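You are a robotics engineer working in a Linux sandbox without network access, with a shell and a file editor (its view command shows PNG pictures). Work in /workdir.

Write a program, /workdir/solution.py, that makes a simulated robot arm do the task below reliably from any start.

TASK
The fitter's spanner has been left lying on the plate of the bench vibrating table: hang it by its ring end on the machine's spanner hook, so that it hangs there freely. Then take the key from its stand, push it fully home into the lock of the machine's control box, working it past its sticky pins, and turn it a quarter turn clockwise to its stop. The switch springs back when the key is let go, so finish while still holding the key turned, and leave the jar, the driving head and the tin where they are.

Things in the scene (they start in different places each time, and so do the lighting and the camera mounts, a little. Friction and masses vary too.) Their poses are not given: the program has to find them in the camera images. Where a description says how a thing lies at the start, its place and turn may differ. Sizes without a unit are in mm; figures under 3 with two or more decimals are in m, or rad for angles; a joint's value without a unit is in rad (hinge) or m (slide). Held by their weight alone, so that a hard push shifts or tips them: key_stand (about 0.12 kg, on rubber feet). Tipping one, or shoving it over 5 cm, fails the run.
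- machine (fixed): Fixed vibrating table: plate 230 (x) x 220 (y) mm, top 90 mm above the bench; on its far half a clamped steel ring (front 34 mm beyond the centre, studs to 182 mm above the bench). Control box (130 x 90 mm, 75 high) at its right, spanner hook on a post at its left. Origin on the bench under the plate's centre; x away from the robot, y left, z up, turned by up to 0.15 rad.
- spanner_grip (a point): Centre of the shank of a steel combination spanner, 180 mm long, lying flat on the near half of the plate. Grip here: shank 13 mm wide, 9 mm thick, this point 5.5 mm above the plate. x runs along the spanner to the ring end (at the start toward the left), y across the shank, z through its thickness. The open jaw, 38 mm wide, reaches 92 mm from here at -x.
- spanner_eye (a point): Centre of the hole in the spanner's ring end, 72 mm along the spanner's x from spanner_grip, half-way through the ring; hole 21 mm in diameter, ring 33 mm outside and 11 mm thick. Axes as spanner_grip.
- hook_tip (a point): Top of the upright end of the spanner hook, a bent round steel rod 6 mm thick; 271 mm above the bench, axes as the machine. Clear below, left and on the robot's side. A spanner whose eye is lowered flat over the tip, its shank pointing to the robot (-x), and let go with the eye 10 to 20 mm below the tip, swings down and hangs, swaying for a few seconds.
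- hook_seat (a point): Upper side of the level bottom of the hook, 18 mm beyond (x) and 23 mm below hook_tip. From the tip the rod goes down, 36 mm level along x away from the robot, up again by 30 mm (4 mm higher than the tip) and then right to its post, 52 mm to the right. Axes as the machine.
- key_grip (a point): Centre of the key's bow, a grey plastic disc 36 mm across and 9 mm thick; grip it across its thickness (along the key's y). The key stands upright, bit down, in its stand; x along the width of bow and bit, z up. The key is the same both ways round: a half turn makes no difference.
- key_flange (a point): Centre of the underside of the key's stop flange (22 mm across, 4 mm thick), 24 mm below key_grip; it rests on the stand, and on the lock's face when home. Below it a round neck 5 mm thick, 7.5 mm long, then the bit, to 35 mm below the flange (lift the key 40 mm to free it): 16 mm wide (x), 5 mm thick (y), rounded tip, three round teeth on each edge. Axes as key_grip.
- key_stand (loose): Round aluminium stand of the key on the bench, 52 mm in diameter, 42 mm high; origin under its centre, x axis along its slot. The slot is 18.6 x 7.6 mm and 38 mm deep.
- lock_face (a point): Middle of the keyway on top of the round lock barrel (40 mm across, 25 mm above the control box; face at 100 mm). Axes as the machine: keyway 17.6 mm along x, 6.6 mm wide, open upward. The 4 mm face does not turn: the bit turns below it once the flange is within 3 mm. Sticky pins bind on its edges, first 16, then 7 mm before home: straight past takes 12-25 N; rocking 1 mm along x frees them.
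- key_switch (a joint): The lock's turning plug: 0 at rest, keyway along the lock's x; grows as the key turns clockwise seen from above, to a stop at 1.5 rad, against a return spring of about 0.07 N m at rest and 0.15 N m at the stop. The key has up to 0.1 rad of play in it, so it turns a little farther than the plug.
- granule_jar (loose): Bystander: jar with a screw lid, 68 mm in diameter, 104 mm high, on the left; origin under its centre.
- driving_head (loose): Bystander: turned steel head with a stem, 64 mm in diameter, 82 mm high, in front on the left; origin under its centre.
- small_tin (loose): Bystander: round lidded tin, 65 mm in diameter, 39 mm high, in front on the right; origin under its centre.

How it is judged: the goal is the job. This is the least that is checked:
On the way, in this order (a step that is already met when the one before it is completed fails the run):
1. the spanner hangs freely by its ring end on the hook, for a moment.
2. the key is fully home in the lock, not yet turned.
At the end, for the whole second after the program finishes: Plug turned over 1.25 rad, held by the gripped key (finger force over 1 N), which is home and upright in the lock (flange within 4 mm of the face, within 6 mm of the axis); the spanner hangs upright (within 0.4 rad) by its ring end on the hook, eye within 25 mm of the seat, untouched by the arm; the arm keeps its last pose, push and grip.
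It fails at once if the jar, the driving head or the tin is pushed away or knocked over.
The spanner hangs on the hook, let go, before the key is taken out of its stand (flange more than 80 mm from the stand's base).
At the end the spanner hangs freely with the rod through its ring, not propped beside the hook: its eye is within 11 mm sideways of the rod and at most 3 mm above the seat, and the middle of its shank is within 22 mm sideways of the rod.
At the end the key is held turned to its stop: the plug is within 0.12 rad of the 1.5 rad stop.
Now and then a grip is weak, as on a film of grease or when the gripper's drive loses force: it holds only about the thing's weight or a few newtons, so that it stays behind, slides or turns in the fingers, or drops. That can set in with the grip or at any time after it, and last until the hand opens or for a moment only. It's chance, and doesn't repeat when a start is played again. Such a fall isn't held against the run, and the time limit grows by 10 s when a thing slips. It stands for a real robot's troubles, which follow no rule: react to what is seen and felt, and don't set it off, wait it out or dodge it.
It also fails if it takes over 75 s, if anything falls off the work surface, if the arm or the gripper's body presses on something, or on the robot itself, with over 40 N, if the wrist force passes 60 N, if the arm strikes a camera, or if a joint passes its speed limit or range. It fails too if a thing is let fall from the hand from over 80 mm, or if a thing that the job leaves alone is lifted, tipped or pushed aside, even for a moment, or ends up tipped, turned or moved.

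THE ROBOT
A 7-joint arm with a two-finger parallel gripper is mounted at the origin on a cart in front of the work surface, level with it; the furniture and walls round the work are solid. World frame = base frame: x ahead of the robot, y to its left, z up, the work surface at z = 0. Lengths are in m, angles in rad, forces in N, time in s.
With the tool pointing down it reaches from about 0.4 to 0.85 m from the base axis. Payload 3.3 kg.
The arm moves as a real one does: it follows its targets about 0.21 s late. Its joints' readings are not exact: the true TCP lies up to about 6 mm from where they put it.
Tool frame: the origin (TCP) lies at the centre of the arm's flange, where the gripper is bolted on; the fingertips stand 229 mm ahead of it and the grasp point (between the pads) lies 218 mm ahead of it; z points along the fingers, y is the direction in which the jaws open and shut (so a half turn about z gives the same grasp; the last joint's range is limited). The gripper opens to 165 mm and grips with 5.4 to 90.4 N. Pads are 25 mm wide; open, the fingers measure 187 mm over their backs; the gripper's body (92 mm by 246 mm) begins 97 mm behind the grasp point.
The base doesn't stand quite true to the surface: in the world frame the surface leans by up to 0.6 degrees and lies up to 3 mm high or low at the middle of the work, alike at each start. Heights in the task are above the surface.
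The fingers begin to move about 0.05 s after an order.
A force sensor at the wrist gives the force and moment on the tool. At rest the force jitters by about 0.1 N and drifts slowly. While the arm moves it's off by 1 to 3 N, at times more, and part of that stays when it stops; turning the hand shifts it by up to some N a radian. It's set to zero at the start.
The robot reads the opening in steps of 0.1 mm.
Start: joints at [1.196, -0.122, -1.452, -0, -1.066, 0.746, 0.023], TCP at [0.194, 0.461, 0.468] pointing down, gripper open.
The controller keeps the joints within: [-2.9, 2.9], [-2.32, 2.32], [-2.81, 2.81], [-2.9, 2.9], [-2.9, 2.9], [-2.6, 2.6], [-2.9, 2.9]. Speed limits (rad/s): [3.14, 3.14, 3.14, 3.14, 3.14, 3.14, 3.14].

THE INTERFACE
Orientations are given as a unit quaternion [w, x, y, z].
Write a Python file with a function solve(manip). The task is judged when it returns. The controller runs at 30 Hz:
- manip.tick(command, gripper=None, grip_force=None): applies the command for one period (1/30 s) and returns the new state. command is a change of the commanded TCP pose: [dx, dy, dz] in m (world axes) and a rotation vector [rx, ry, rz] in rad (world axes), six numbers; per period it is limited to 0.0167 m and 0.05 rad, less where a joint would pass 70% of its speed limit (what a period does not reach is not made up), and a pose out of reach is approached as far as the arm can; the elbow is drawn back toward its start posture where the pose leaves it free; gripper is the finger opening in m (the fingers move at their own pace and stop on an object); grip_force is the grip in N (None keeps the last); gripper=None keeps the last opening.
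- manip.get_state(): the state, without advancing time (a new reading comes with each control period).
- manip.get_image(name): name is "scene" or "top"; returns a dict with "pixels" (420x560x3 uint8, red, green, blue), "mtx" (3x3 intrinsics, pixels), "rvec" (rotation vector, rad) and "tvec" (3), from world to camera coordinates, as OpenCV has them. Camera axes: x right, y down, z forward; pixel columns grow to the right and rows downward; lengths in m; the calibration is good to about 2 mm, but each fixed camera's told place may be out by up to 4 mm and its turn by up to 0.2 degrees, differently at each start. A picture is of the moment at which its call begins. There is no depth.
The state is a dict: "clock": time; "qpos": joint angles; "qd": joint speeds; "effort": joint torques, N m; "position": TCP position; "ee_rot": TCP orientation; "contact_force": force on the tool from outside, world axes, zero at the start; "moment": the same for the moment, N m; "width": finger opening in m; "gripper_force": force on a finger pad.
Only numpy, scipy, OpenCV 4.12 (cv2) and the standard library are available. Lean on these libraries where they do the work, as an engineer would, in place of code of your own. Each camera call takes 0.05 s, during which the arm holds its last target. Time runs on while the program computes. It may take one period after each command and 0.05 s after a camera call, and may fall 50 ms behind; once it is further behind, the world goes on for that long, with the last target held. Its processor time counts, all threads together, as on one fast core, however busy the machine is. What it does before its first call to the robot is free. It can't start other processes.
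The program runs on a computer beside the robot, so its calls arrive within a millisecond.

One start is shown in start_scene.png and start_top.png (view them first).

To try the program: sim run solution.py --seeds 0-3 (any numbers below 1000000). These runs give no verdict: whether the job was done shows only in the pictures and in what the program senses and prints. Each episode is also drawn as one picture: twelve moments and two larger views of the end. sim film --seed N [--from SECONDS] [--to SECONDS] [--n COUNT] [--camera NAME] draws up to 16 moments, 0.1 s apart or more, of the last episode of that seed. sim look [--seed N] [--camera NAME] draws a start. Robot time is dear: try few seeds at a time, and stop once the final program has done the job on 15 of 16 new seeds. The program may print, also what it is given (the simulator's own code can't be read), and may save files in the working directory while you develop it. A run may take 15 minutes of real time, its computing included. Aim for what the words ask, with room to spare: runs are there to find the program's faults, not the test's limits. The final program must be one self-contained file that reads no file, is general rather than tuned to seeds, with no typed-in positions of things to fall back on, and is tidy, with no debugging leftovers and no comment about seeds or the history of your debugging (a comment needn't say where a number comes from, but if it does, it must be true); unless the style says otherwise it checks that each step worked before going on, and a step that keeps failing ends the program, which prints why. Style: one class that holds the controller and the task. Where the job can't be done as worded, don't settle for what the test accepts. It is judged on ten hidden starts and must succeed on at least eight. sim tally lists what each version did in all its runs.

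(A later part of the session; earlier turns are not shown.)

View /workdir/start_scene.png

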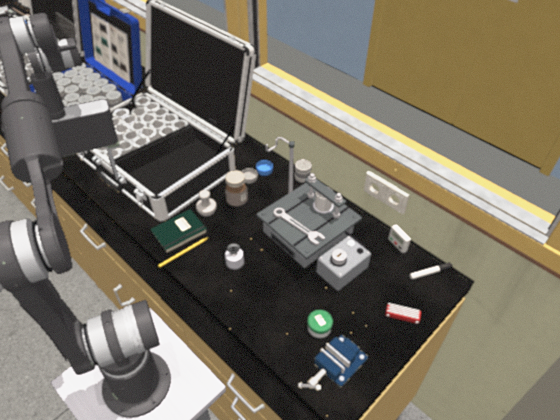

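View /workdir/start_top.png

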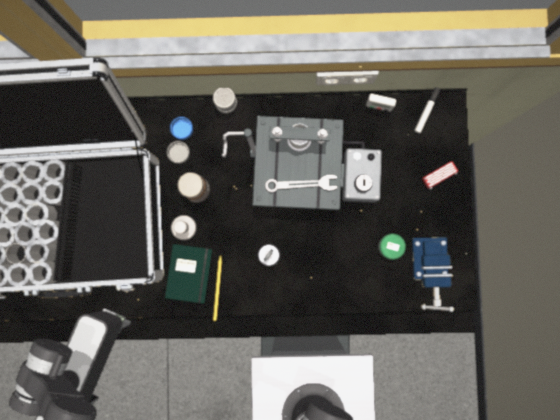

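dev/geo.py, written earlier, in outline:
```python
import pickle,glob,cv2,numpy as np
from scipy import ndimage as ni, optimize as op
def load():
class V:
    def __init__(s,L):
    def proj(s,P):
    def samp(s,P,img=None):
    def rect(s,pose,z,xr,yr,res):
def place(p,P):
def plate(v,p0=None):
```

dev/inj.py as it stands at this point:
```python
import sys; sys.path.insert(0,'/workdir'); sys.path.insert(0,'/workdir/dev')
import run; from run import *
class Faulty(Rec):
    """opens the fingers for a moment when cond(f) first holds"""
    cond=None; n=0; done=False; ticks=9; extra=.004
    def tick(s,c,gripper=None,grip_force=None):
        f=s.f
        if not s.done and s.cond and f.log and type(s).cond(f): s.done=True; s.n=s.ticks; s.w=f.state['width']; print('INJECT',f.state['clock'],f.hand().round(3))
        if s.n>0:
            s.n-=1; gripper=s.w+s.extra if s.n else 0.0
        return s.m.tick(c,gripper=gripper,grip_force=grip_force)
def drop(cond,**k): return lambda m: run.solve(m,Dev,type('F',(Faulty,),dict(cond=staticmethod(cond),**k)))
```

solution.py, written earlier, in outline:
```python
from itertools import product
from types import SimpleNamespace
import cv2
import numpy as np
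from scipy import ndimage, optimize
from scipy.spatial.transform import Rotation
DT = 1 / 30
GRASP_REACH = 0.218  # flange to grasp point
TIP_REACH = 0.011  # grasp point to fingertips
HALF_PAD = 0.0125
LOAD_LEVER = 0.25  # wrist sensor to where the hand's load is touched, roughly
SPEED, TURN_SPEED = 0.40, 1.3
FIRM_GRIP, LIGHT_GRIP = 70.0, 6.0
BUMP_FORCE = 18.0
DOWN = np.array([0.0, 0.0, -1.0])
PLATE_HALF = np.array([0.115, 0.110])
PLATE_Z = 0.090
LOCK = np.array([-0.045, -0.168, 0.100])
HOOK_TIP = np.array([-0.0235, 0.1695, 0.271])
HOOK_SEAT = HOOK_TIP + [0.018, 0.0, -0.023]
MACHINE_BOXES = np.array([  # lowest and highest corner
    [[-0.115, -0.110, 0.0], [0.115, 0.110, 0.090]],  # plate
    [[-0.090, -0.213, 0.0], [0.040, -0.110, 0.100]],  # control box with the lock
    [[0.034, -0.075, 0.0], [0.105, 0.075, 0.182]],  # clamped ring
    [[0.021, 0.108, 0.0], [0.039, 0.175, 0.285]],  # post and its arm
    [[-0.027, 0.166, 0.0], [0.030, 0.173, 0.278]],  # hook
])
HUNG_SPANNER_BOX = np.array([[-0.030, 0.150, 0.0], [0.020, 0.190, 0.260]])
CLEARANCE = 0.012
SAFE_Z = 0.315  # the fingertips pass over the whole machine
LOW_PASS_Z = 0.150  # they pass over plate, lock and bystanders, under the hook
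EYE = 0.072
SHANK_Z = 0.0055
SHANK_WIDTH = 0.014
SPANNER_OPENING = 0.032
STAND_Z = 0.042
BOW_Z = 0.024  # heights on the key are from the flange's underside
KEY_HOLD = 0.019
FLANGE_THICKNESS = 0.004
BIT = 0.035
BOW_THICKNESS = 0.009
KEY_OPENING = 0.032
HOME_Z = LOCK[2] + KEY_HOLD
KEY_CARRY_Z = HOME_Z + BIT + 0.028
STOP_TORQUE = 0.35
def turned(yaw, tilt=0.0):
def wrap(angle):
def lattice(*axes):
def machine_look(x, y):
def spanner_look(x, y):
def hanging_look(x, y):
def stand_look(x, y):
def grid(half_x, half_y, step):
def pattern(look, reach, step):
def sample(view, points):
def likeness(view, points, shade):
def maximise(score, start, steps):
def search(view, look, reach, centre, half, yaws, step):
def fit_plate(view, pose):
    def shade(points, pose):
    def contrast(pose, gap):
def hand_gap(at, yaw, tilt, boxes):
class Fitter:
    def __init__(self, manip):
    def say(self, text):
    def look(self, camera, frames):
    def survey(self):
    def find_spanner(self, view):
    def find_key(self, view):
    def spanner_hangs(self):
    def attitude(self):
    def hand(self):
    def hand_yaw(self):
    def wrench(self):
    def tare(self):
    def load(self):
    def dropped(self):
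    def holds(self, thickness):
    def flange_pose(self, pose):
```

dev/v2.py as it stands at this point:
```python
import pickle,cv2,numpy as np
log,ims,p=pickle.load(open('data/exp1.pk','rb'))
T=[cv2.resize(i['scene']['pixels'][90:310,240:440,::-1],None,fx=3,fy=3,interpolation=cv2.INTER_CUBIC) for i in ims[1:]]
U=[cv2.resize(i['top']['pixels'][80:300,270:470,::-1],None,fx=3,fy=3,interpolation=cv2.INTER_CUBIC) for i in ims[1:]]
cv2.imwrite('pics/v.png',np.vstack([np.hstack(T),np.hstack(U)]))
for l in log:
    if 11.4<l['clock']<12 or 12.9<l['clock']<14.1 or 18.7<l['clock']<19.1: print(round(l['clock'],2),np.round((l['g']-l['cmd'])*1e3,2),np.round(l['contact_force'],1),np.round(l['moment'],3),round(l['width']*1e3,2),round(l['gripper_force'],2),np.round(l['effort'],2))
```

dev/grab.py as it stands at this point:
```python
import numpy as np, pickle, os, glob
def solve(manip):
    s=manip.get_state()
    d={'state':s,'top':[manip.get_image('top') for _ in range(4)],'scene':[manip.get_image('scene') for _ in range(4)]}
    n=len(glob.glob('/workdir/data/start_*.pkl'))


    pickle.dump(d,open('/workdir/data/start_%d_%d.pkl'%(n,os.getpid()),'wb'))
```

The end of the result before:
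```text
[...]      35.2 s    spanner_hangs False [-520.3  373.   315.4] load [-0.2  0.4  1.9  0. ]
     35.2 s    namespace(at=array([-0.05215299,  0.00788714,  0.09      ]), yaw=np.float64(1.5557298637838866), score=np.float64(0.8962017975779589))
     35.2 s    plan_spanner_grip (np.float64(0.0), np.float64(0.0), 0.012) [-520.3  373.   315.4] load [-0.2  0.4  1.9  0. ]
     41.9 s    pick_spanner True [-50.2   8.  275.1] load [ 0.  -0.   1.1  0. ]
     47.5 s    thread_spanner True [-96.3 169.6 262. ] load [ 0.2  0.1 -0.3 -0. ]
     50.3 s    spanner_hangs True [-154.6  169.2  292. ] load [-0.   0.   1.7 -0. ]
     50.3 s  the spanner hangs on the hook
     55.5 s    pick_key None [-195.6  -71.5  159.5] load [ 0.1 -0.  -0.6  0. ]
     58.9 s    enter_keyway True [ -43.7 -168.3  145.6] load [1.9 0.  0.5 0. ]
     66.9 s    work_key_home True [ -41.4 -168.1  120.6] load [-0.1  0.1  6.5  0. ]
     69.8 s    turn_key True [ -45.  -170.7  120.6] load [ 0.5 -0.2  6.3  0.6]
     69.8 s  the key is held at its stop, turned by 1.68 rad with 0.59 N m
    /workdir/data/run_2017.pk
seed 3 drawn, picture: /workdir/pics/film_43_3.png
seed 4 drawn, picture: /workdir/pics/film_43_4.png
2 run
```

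```bash
cd /workdir; cat > dev/marg.py <<'E'
import sys,glob,pickle; sys.path.insert(0,'/workdir')
from solution import *
from geo import load
D=[{c:d[c] for c in('top','scene')} for d in load()]
for f in glob.glob('data/run_*.pk'):
    sh=pickle.load(open(f,'rb'))[3]; D.append({c:[i for k,t,i in sh[:6] if k==c] for c in('top','scene')})
out=set()
for d in D:
    class M:
        n=0
        def get_state(s): return {}
        def get_image(s,c): s.n+=1; return d[c][s.n%3]
    f=Fitter(M()); f.survey(); v=f.look('top',3)
    flip=search(v,spanner_look,.102,[-.03,0,.099],(.09,.11),f.spanner.yaw+np.pi+np.array([-.1,0,.1]),.003)[1]
    s1=search(v,stand_look,.038,[-.2,0,STAND_Z],(.12,.32),[0.],.002)[1]
    u=v.matrix@np.r_[f.key.at,1]; cv2.circle(v.grey,tuple((u[:2]/u[2]).astype(int).tolist()),14,35,-1)
    s2=search(v,stand_look,.038,[-.2,0,STAND_Z],(.12,.32),[0.],.002)[1]
    out.add('spanner %.2f flipped %.2f | stand %.2f next %.2f'%(f.spanner.score,flip,s1,s2))
print('\n'.join(sorted(out)))
E
python3 dev/marg.py
H="import sys; sys.path.insert(0,'/workdir/dev')
from inj import *"
echo "$H
class P(Dev):
    first=True
    def turn_key(s):
        r=Dev.turn_key(s)
        if s.first: s.first=False; return False
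        return r
class F(Faulty):
    cond=staticmethod(lambda f: f.stage=='enter_keyway' and f.hand()[2]<.17 and f.hand()[1]<-.16); ticks=12; extra=.004
def solve(m): run.solve(m,P,F)" > dev/i_key2.py
sim run dev/i_key2.py --seeds 13 | cut -c1-170 | tail -19; sim tally
```

```text
spanner 0.85 flipped 0.59 | stand 0.90 next 0.65
spanner 0.89 flipped 0.61 | stand 0.90 next 0.65
spanner 0.89 flipped 0.61 | stand 0.91 next 0.65
spanner 0.89 flipped 0.62 | stand 0.90 next 0.66
spanner 0.89 flipped 0.63 | stand 0.87 next 0.65
spanner 0.89 flipped 0.63 | stand 0.90 next 0.65
spanner 0.89 flipped 0.63 | stand 0.90 next 0.69
spanner 0.89 flipped 0.64 | stand 0.89 next 0.64
spanner 0.89 flipped 0.65 | stand 0.91 next 0.65
spanner 0.90 flipped 0.62 | stand 0.91 next 0.65
spanner 0.90 flipped 0.63 | stand 0.91 next 0.65
spanner 0.90 flipped 0.63 | stand 0.92 next 0.63
spanner 0.90 flipped 0.64 | stand 0.91 next 0.63
spanner 0.90 flipped 0.64 | stand 0.91 next 0.65
spanner 0.90 flipped 0.66 | stand 0.91 next 0.65
spanner 0.91 flipped 0.64 | stand 0.91 next 0.65
     14.1 s    plan_spanner_grip (np.float64(0.0), np.float64(0.0), 0.012) [ -44.7 -168.1  133.4] load [-0.   0.   1.1 -0. ]
     18.5 s    pick_spanner True [-53.4  -6.5 274.3] load [-0.  -0.  -0.8  0. ]
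     24.6 s    thread_spanner True [-96.9 169.7 261.3] load [ 0.6  0.3  0.7 -0. ]
     27.3 s    spanner_hangs True [-155.   169.3  291.4] load [-0.  -0.   2.1  0. ]
     27.3 s  the spanner hangs on the hook
     32.1 s    pick_key None [-213.2   77.1  159.2] load [ 0.1  0.  -1.2 -0. ]
    INJECT 34.5833 [-0.045 -0.168  0.17 ]
     35.9 s    enter_keyway True [ -44.8 -168.   155. ] load [-0.1  0.1  8.9  0.1]
     51.5 s    work_key_home True [ -44.4 -168.6  139.7] load [ 1.1 -0.1  8.3  0. ]
     54.4 s    turn_key True [ -45.8 -169.6  139.7] load [ 0.2 -0.7 10.   0.6]
     54.4 s  the key is not held at its stop: gripping it afresh
     61.5 s    regrip_key None [ -44.8 -168.1  118.1] load [-0.  -0.  -0.4  0. ]
     62.3 s    work_key_home True [ -44.7 -168.2  118. ] load [-0.4  0.2  7.8  0. ]
     65.2 s    turn_key True [ -44.8 -167.9  118.1] load [-0.2 -0.3  5.4  0.6]
     65.2 s  the key is held at its stop, turned by 1.68 rad with 0.60 N m
    WEAK 34.6 35.0 12 0 enter_keyway
    /workdir/data/run_2084.pk
seed 13 drawn, picture: /workdir/pics/film_44_13.png
1 run
versions 1-1: 2 runs
version 2, dev/grab.py: 12 runs, on seeds 2-13; peak wrist force 0 N, highest fall 0 mm, largest shift of a thing to be left alone 0 mm
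version 3, dev/exp1.py: 1 runs, on seeds 0; peak wrist force 13 N, highest fall 0 mm, largest shift of a thing to be left alone 0 mm
version 4, dev/run.py: 5 runs, on seeds 0-3; peak wrist force 15 N, highest fall 22 mm, largest shift of a thing to be left alone 1 mm
version 5, dev/run.py: 1 runs, on seeds 1; peak wrist force 17 N, highest fall 23 mm, largest shift of a thing to be left alone 1 mm
version 6, dev/run.py: 6 runs, on seeds 4-9; peak wrist force 29 N, highest fall 22 mm, largest shift of a thing to be left alone 1 mm
version 7, dev/run.py: 8 runs, on seeds 8,10-16; peak wrist force 25 N, highest fall 22 mm, largest shift of a thing to be left alone 15 mm
version 8, dev/i_drop.py: 1 runs, on seeds 5; peak wrist force 14 N, highest fall 39 mm, largest shift of a thing to be left alone 1 mm
version 9, dev/i_pitch.py: 1 runs, on seeds 3; peak wrist force 42 N, highest fall 0 mm, largest shift of a thing to be left alone 0 mm
version 10, dev/i_key.py: 1 runs, on seeds 2; peak wrist force 20 N, highest fall 22 mm, largest shift of a thing to be left alone 0 mm
version 11, dev/i_drop.py: 3 runs, on seeds 4-6; peak wrist force 20 N, highest fall 179 mm, largest shift of a thing to be left alone 12 mm
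version 12, dev/i_pitch.py: 2 runs, on seeds 3-4; peak wrist force 19 N, highest fall 21 mm, largest shift of a thing to be left alone 0 mm
version 13, dev/i_key2.py: 1 runs, on seeds 13; peak wrist force 24 N, highest fall 21 mm, largest shift of a thing to be left alone 0 mm
The program as it stands hasn't run.
```

```bash
cd /workdir; for s in 8 10 11 12 14 15 16; do sim film --seed $s --from 0 --to 43 --n 2 --camera top; done; python3 -c "
import cv2,glob
for f in sorted(glob.glob('pics/part_*')): print(f,cv2.imread(f).shape)"
```

```text
picture: /workdir/pics/part_1_8.png
picture: /workdir/pics/part_2_10.png
picture: /workdir/pics/part_3_11.png
picture: /workdir/pics/part_4_12.png
picture: /workdir/pics/part_5_14.png
picture: /workdir/pics/part_6_15.png
picture: /workdir/pics/part_7_16.png
pics/part_0_5.png (675, 1200, 3)
pics/part_1_8.png (450, 1200, 3)
pics/part_2_10.png (450, 1200, 3)
pics/part_3_11.png (450, 1200, 3)
pics/part_4_12.png (450, 1200, 3)
pics/part_5_14.png (450, 1200, 3)
pics/part_6_15.png (450, 1200, 3)
pics/part_7_16.png (450, 1200, 3)
```

```bash
cd /workdir; python3 -c "
import cv2,glob,numpy as np
T=[]
for f in sorted(glob.glob('pics/part_[1-7]_*')):
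    a=cv2.imread(f); A,B=a[90:320,160:460],a[90:320,760:1060]
    g=lambda x:np.clip(cv2.cvtColor(x,cv2.COLOR_BGR2GRAY)*1.5,0,255).astype(np.uint8)
    m=cv2.resize(np.dstack([g(B),g(B),g(A)]),None,fx=1.6,fy=1.6); cv2.putText(m,f[10:],(5,20),0,.7,(0,255,0)); T.append(m)
T.append(T[0]*0); cv2.imwrite('pics/v.png',np.vstack([np.hstack(T[:4]),np.hstack(T[4:])]))"
```

View /workdir/pics/v.png

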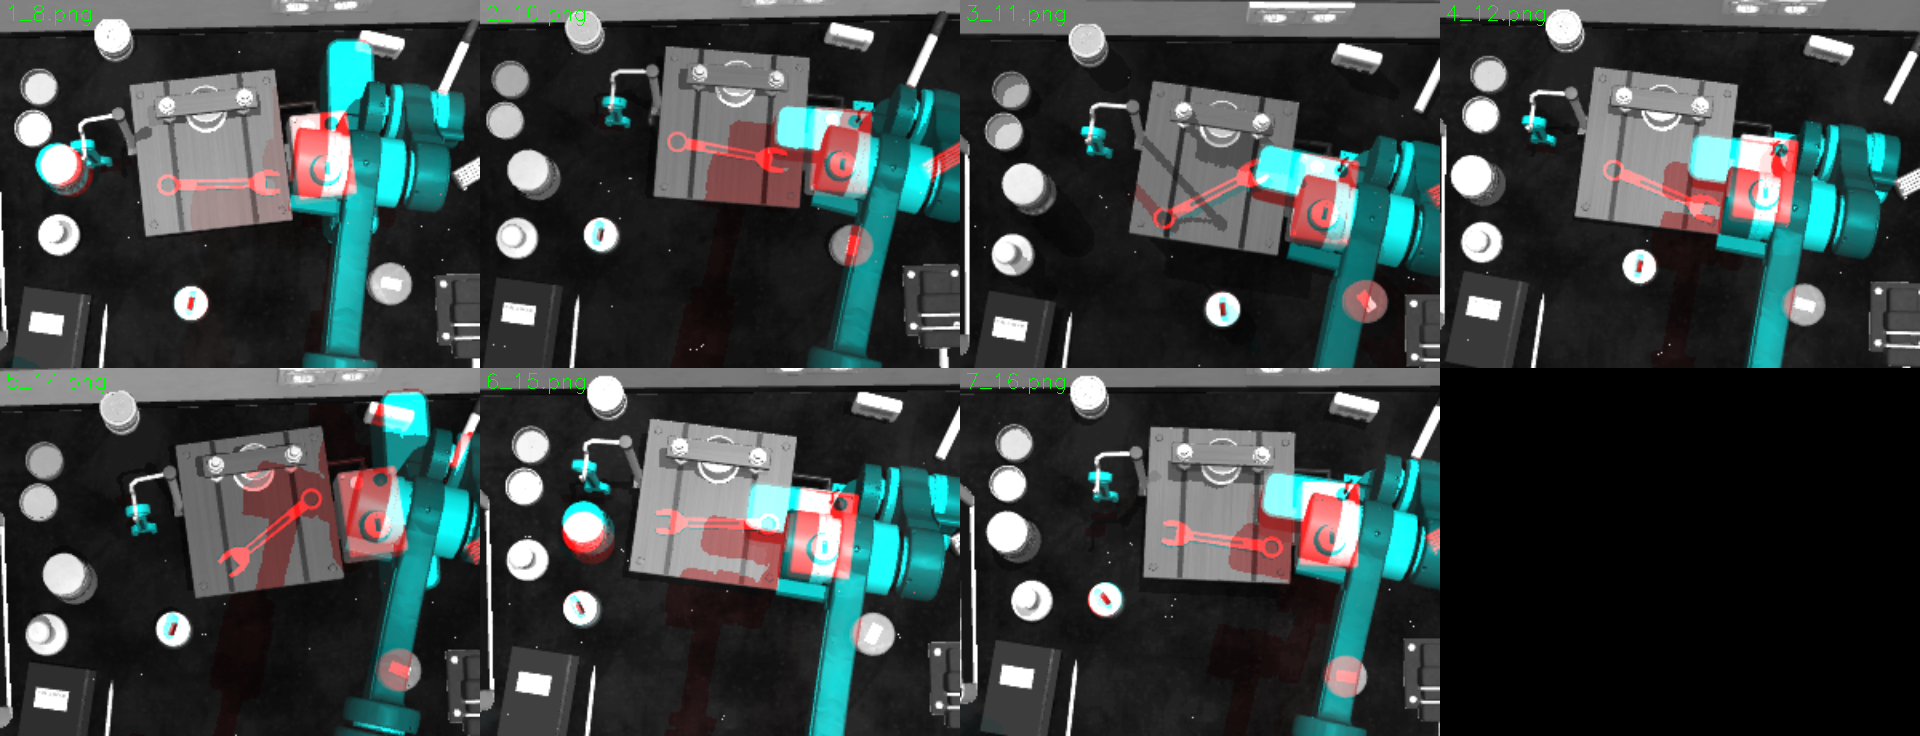

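```bash
cd /workdir; cat > dev/grab.py <<'E'
import pickle, os
def solve(manip):
    d={'state':manip.get_state(),'top':[manip.get_image('top') for _ in range(2)],'scene':[manip.get_image('scene') for _ in range(2)]}
    pickle.dump(d,open('/workdir/data/start_x%d.pkl'%os.getpid(),'wb')); print(os.getpid())
E
sim run dev/grab.py --seeds 14-53 | grep -E "^seed|^    [0-9]" | paste - - | awk '{print $2,$NF}' | tr -d : > data/seedmap.txt
cat > dev/jar.py <<'E'
import sys,glob,pickle; sys.path.insert(0,'/workdir')
from solution import *
sm={p:s for s,p in(l.split() for l in open('data/seedmap.txt'))}
T=[]
def lid(x,y):
    r=np.hypot(x,y); return np.where(r<.037,r<.029,np.nan)
for fn in sorted(glob.glob('data/start_*.pkl')):
    d=pickle.load(open(fn,'rb'))
    class M:
        n=0
        def get_state(s): return {}
        def get_image(s,c): s.n+=1; return d[c][s.n%2]
    f=Fitter(M()); f.survey(); v=f.look('top',2)
    x,y=grid(.16,.14,.0015); P=np.stack([-x-.06,-y+.23,0*x+.104],-1)
    im=np.dstack([sample(SimpleNamespace(grey=v.colour[...,k],matrix=v.matrix),P) for k in(2,1,0)]).astype(np.uint8).copy()
    cv2.circle(im,(int((.37-.1695)/.0015),int((.1+.012)/.0015)),2,(0,0,255),-1)
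    cv2.putText(im,sm.get(fn[12:-4],fn[11:13]+'o'),(2,14),0,.5,(0,255,0)); T.append(im)
    g=f.plan_spanner_grip(); print(sm.get(fn[12:-4]),round(f.spanner.score,2),f.spanner.at[:2].round(3),round(f.spanner.yaw,2),g.along,round(g.tilt,2),round(g.gap,3),'key',f.key.at[:2].round(3),round(f.key.yaw,2),round(hand_gap(f.key.at+[0,0,KEY_HOLD],f.key.yaw,0,np.vstack([MACHINE_BOXES,[HUNG_SPANNER_BOX]])),3))
while len(T)%10: T.append(T[0]*0)
cv2.imwrite('pics/v.png',np.vstack([np.hstack(T[i:i+10]) for i in range(0,len(T),10)]))
E
python3 dev/jar.py
```

View /workdir/pics/v.png

```text
None 0.89 [-0.048  0.011] 1.67 0.0 0.0 0.012 key [-0.164 -0.11 ] 0.28 0.034
None 0.89 [-0.039  0.009] 1.47 0.0 0.0 0.012 key [-0.175  0.187] -0.09 0.069
None 0.85 [-0.045  0.003] 2.19 -0.015 -0.05 0.012 key [-0.201 -0.044] 0.3 0.066
None 0.9 [-0.059 -0.009] 1.3 0.0 0.0 0.012 key [-0.174  0.005] -0.07 0.044
None 0.9 [-0.055 -0.007] -1.93 0.0 0.0 0.012 key [-0.214  0.077] 0.05 0.083
None 0.89 [-0.045  0.005] -1.85 0.0 0.0 0.012 key [-0.184  0.107] -0.58 0.046
None 0.9 [-0.063 -0.002] 1.34 0.0 0.0 0.012 key [-0.177  0.038] -0.05 0.048
None 0.89 [-0.054  0.009] 1.26 0.0 0.0 0.012 key [-0.214  0.055] 0.12 0.078
None 0.89 [-0.035 -0.   ] -1.73 0.0 0.0 0.012 key [-0.197 -0.071] 0.31 0.062
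None 0.9 [-0.064 -0.004] 1.25 0.0 0.0 0.012 key [-0.165  0.034] -0.65 0.023
None 0.91 [-0.079  0.011] 1.49 0.0 0.0 0.012 key [-0.221 -0.074] 0.75 0.06
None 0.89 [-0.06   0.014] 1.8 0.0 0.0 0.012 key [-0.157 -0.133] -0.44 0.02
None 0.9 [-0.066  0.008] 1.85 0.0 0.0 0.012 key [-0.174 -0.053] -0.99 0.029
None 0.89 [-0.05  -0.003] 1.48 0.0 0.0 0.012 key [-0.218  0.054] -0.33 0.076
14 0.89 [-0.031 -0.017] -1.02 0.0 0.0 0.012 key [-0.152  0.149] -0.42 0.038
16 0.9 [-0.055 -0.008] -1.67 0.0 0.0 0.012 key [-0.147  0.169] 0.72 0.03
17 0.9 [-0.061 -0.004] 1.65 0.0 0.0 0.012 key [-0.214 -0.144] 0.1 0.088
15 0.9 [-0.029 -0.012] -1.46 0.0 0.0 0.012 key [-0.174  0.179] 0.63 0.054
18 0.89 [-0.048 -0.008] 2.11 0.0 0.0 0.012 key [-0.139 -0.199] -0.02 0.036
19 0.9 [-0.06   0.012] 1.5 0.0 0.0 0.012 key [-0.223  0.042] 0.09 0.085
20 0.89 [-0.052  0.001] -2.02 0.0 0.0 0.012 key [-0.175  0.038] 0.07 0.045
21 0.86 [-0.054  0.018] 1.3 0.0 0.0 0.012 key [-0.221  0.017] 0.19 0.078
22 0.89 [-0.024 -0.002] -1.89 0.0 0.0 0.012 key [-0.164  0.136] -0.16 0.04
23 0.89 [-0.054  0.013] 1.37 0.0 0.0 0.012 key [-0.231 -0.004] -0.23 0.081
24 0.9 [-0.07   0.005] -1.69 0.0 0.0 0.012 key [-0.119  0.171] 0.1 0.034
25 0.89 [-0.06   0.003] -1.79 0.0 0.0 0.012 key [-0.191 -0.114] -0.1 0.061
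26 0.9 [-0.051  0.002] 1.34 0.0 0.0 0.012 key [-0.183  0.002] 0.12 0.052
27 0.89 [-0.076 -0.013] -1.5 0.0 0.0 0.012 key [-0.212 -0.005] -0.19 0.074
28 0.9 [-0.064 -0.006] 1.89 0.0 0.0 0.012 key [-0.177 -0.084] 0.59 0.036
29 0.88 [-0.025 -0.018] -1.06 0.0 0.0 0.012 key [-0.192 -0.043] 0.54 0.053
30 0.89 [-0.051  0.013] 1.3 0.0 0.0 0.012 key [-0.172  0.074] 0.03 0.043
31 0.88 [-0.053 -0.016] 1.34 0.0 0.0 0.012 key [-0.166  0.035] 0.63 0.025
32 0.88 [-0.057  0.004] -1.6 0.0 0.0 0.012 key [-0.195  0.079] 0.21 0.062
33 0.87 [-0.055 -0.005] 1.6 0.0 0.0 0.012 key [-0.174  0.066] 0.0 0.047
34 0.9 [-0.037 -0.005] 2.13 0.0 -0.05 0.012 key [-0.199  0.033] -0.1 0.069
35 0.9 [-0.074  0.006] 1.55 0.0 0.0 0.012 key [-0.198  0.077] -0.79 0.052
36 0.9 [-0.021 -0.006] -1.2 0.0 0.0 0.012 key [-0.22 -0.17] -0.66 0.061
37 0.9 [-0.059 -0.001] 1.27 0.0 0.0 0.012 key [-0.216 -0.034] 0.33 0.072
38 0.88 [-0.049 -0.015] 1.57 0.0 0.0 0.012 key [-0.21   0.122] -0.49 0.077
39 0.9 [-0.055  0.011] 1.38 0.0 0.0 0.012 key [-0.188 -0.075] 0.16 0.057
40 0.87 [-0.053  0.003] 1.46 0.0 0.0 0.012 key [-0.187 -0.083] -0.86 0.043
41 0.9 [-0.05  -0.005] 1.64 0.0 0.0 0.012 key [-0.212  0.116] 0.17 0.074
42 0.86 [-0.063  0.017] 1.77 0.0 0.0 0.012 key [-0.193 -0.01 ] 0.54 0.053
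43 0.9 [-0.055 -0.01 ] 1.41 0.0 0.0 0.012 key [-0.229  0.07 ] 0.05 0.092
44 0.89 [-0.039 -0.006] 1.85 0.0 0.0 0.012 key [-0.204  0.03 ] -0.59 0.064
45 0.86 [-0.056  0.011] 1.64 0.0 0.0 0.012 key [-0.167  0.059] 0.59 0.027
46 0.89 [-0.029 -0.002] 1.89 0.0 0.0 0.012 key [-0.225  0.162] -0.26 0.101
47 0.89 [-0.05   0.015] 2.07 -0.015 -0.05 0.012 key [-0.169 -0.135] 0.49 0.047
48 0.89 [-0.054  0.013] 1.59 0.0 0.0 0.012 key [-0.186 -0.043] -0.58 0.046
49 0.89 [-0.051  0.002] 1.55 0.0 0.0 0.012 key [-0.204 -0.002] 0.33 0.066
50 0.89 [-0.039 -0.001] -1.04 0.0 0.05 0.012 key [-0.183 -0.02 ] -0.59 0.043
51 0.89 [-0.051 -0.01 ] 1.74 0.0 0.0 0.012 key [-0.208  0.085] 0.14 0.074
52 0.89 [-0.045 -0.006] -1.87 0.0 0.0 0.012 key [-0.238  0.035] 0.19 0.087
53 0.9 [-0.046  0.002] -1.99 0.0 0.0 0.012 key [-0.198 -0.03 ] -0.87 0.055
```

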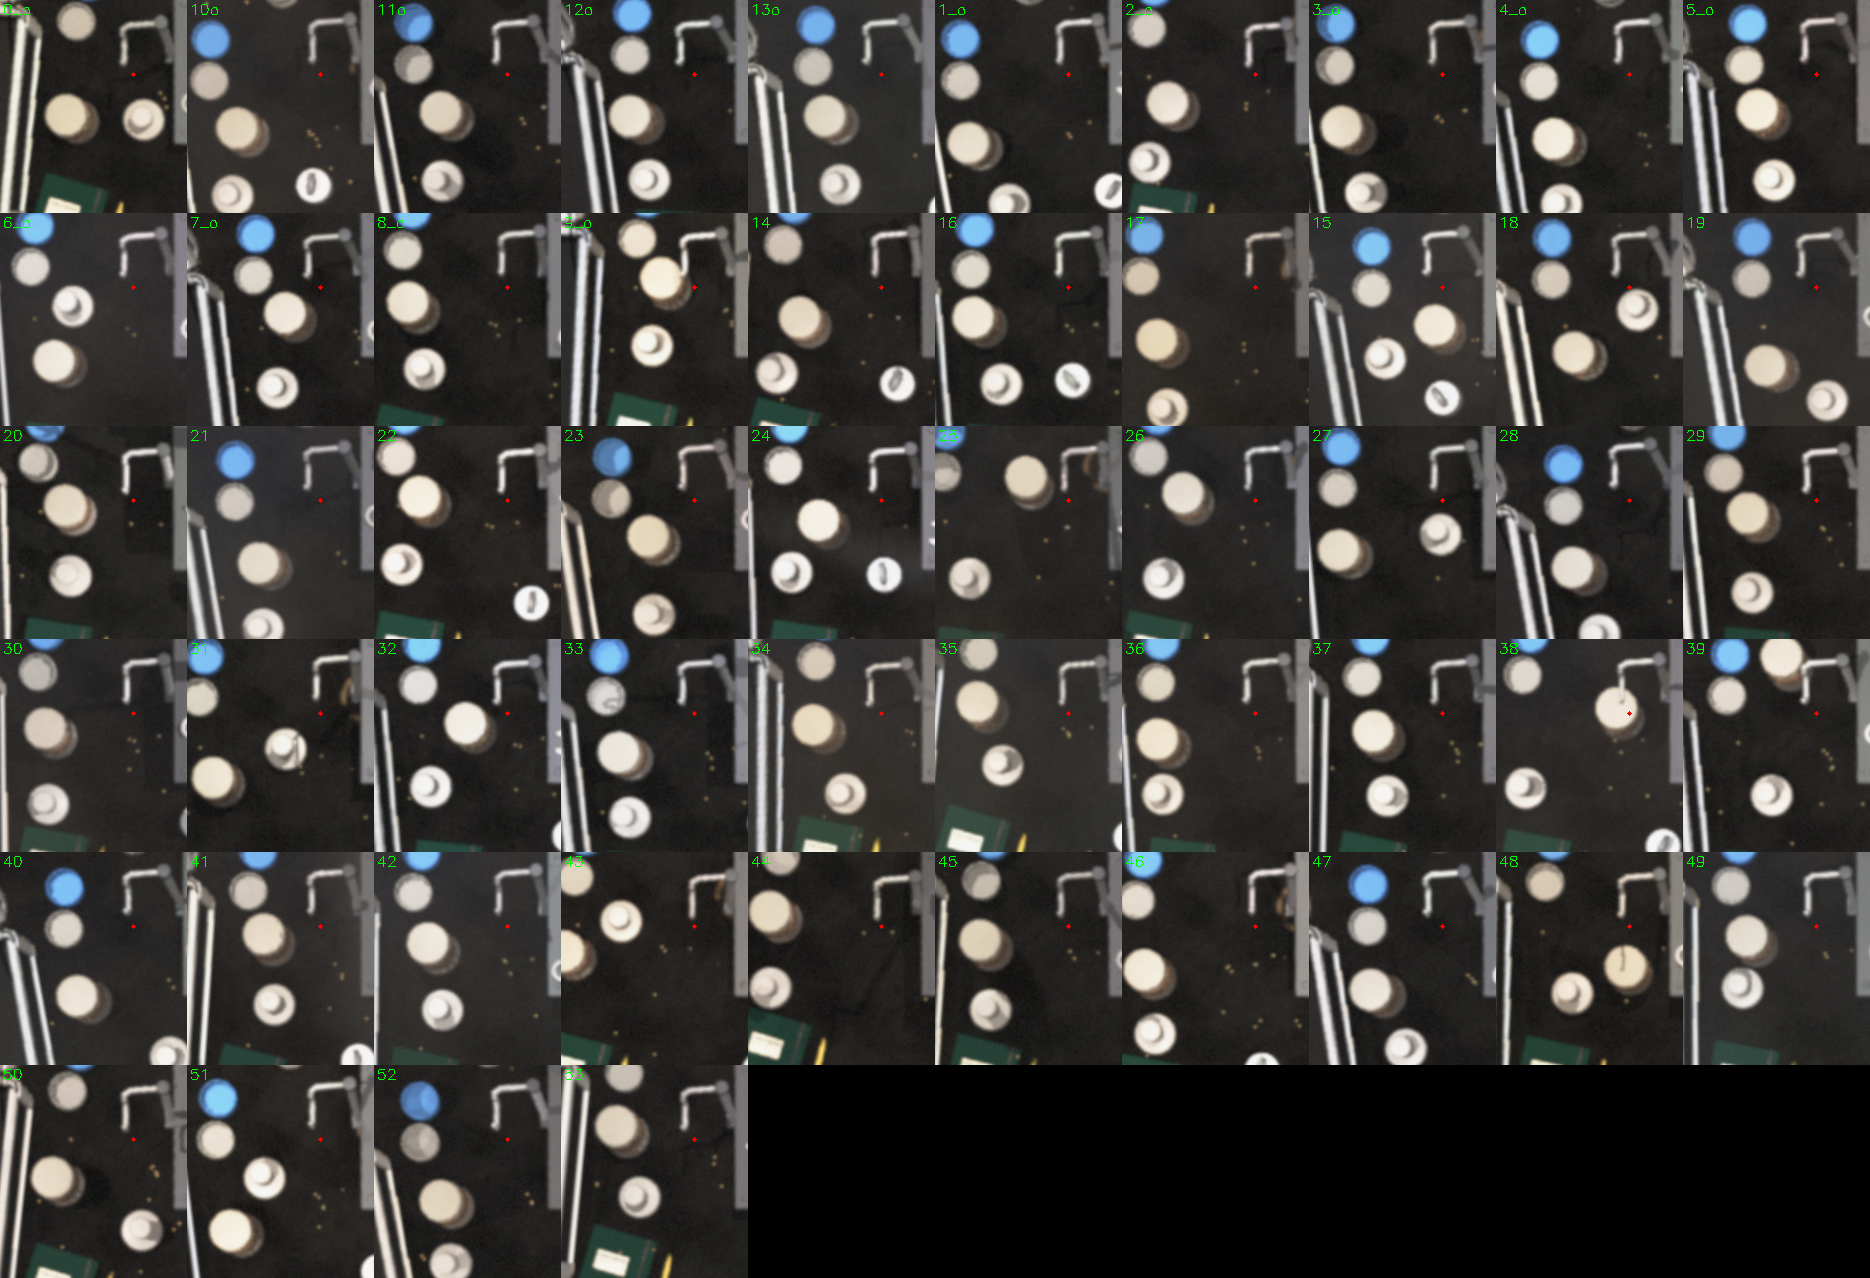

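```bash
cd /workdir; cat > dev/by.py <<'E'
import sys,glob,pickle; sys.path.insert(0,'/workdir')
from solution import *
sm={p:s for s,p in(l.split() for l in open('data/seedmap.txt'))}
T=[]
def disc_scores(view,radius,points,step=.002):
    plan=sample(view,points).astype(np.float32)
    r=np.hypot(*grid(radius+.008,radius+.008,step)); n=len(r)//2
    s=cv2.matchTemplate(np.pad(plan,n,mode='edge'),(r<radius).astype(np.float32),cv2.TM_CCOEFF_NORMED,mask=(r<radius+.008).astype(np.uint8))
    return np.nan_to_num(s,posinf=0)
for fn in sorted(glob.glob('data/start_*.pkl')):
    d=pickle.load(open(fn,'rb'))
    class M:
        n=0
        def get_state(s): return {}
        def get_image(s,c): s.n+=1; return d[c][s.n%2]
    f=Fitter(M()); f.survey(); v=f.look('top',2); w=f.first_scene
    x,y=grid(.2,.15,.002); P=lambda z:np.stack([-x-.07,-y+.26,0*x+z],-1)
    im=np.dstack([sample(SimpleNamespace(grey=v.colour[...,k],matrix=v.matrix),P(.09)) for k in(2,1,0)]).astype(np.uint8).copy()
    txt=''
    for col,discs in(((0,0,255),[(v,.029,.104),(w,.031,.100)]),((0,255,0),[(v,.032,.028),(w,.032,.022),(w,.016,.078)])):
        S=np.mean([disc_scores(a,r,P(z)) for a,r,z in discs],0); _,s,_,(j,i)=cv2.minMaxLoc(S)
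        cv2.circle(im,(j,i),15 if col[2] else 7,col); S2=cv2.circle(S.copy(),(j,i),15,0,-1); txt+='%.2f/%.2f '%(s,S2.max())
    im=cv2.resize(im,None,fx=1.27,fy=1.27)
    cv2.putText(im,sm.get(fn[12:-4],fn[11:13]+'o'),(2,14),0,.5,(0,255,0)); cv2.putText(im,txt,(2,250),0,.5,(0,255,255)); T.append(im)
while len(T)%10: T.append(T[0]*0)
cv2.imwrite('pics/v.png',np.vstack([np.hstack(T[i:i+10]) for i in range(0,len(T),10)]))
E
python3 dev/by.py
```

View /workdir/pics/v.png

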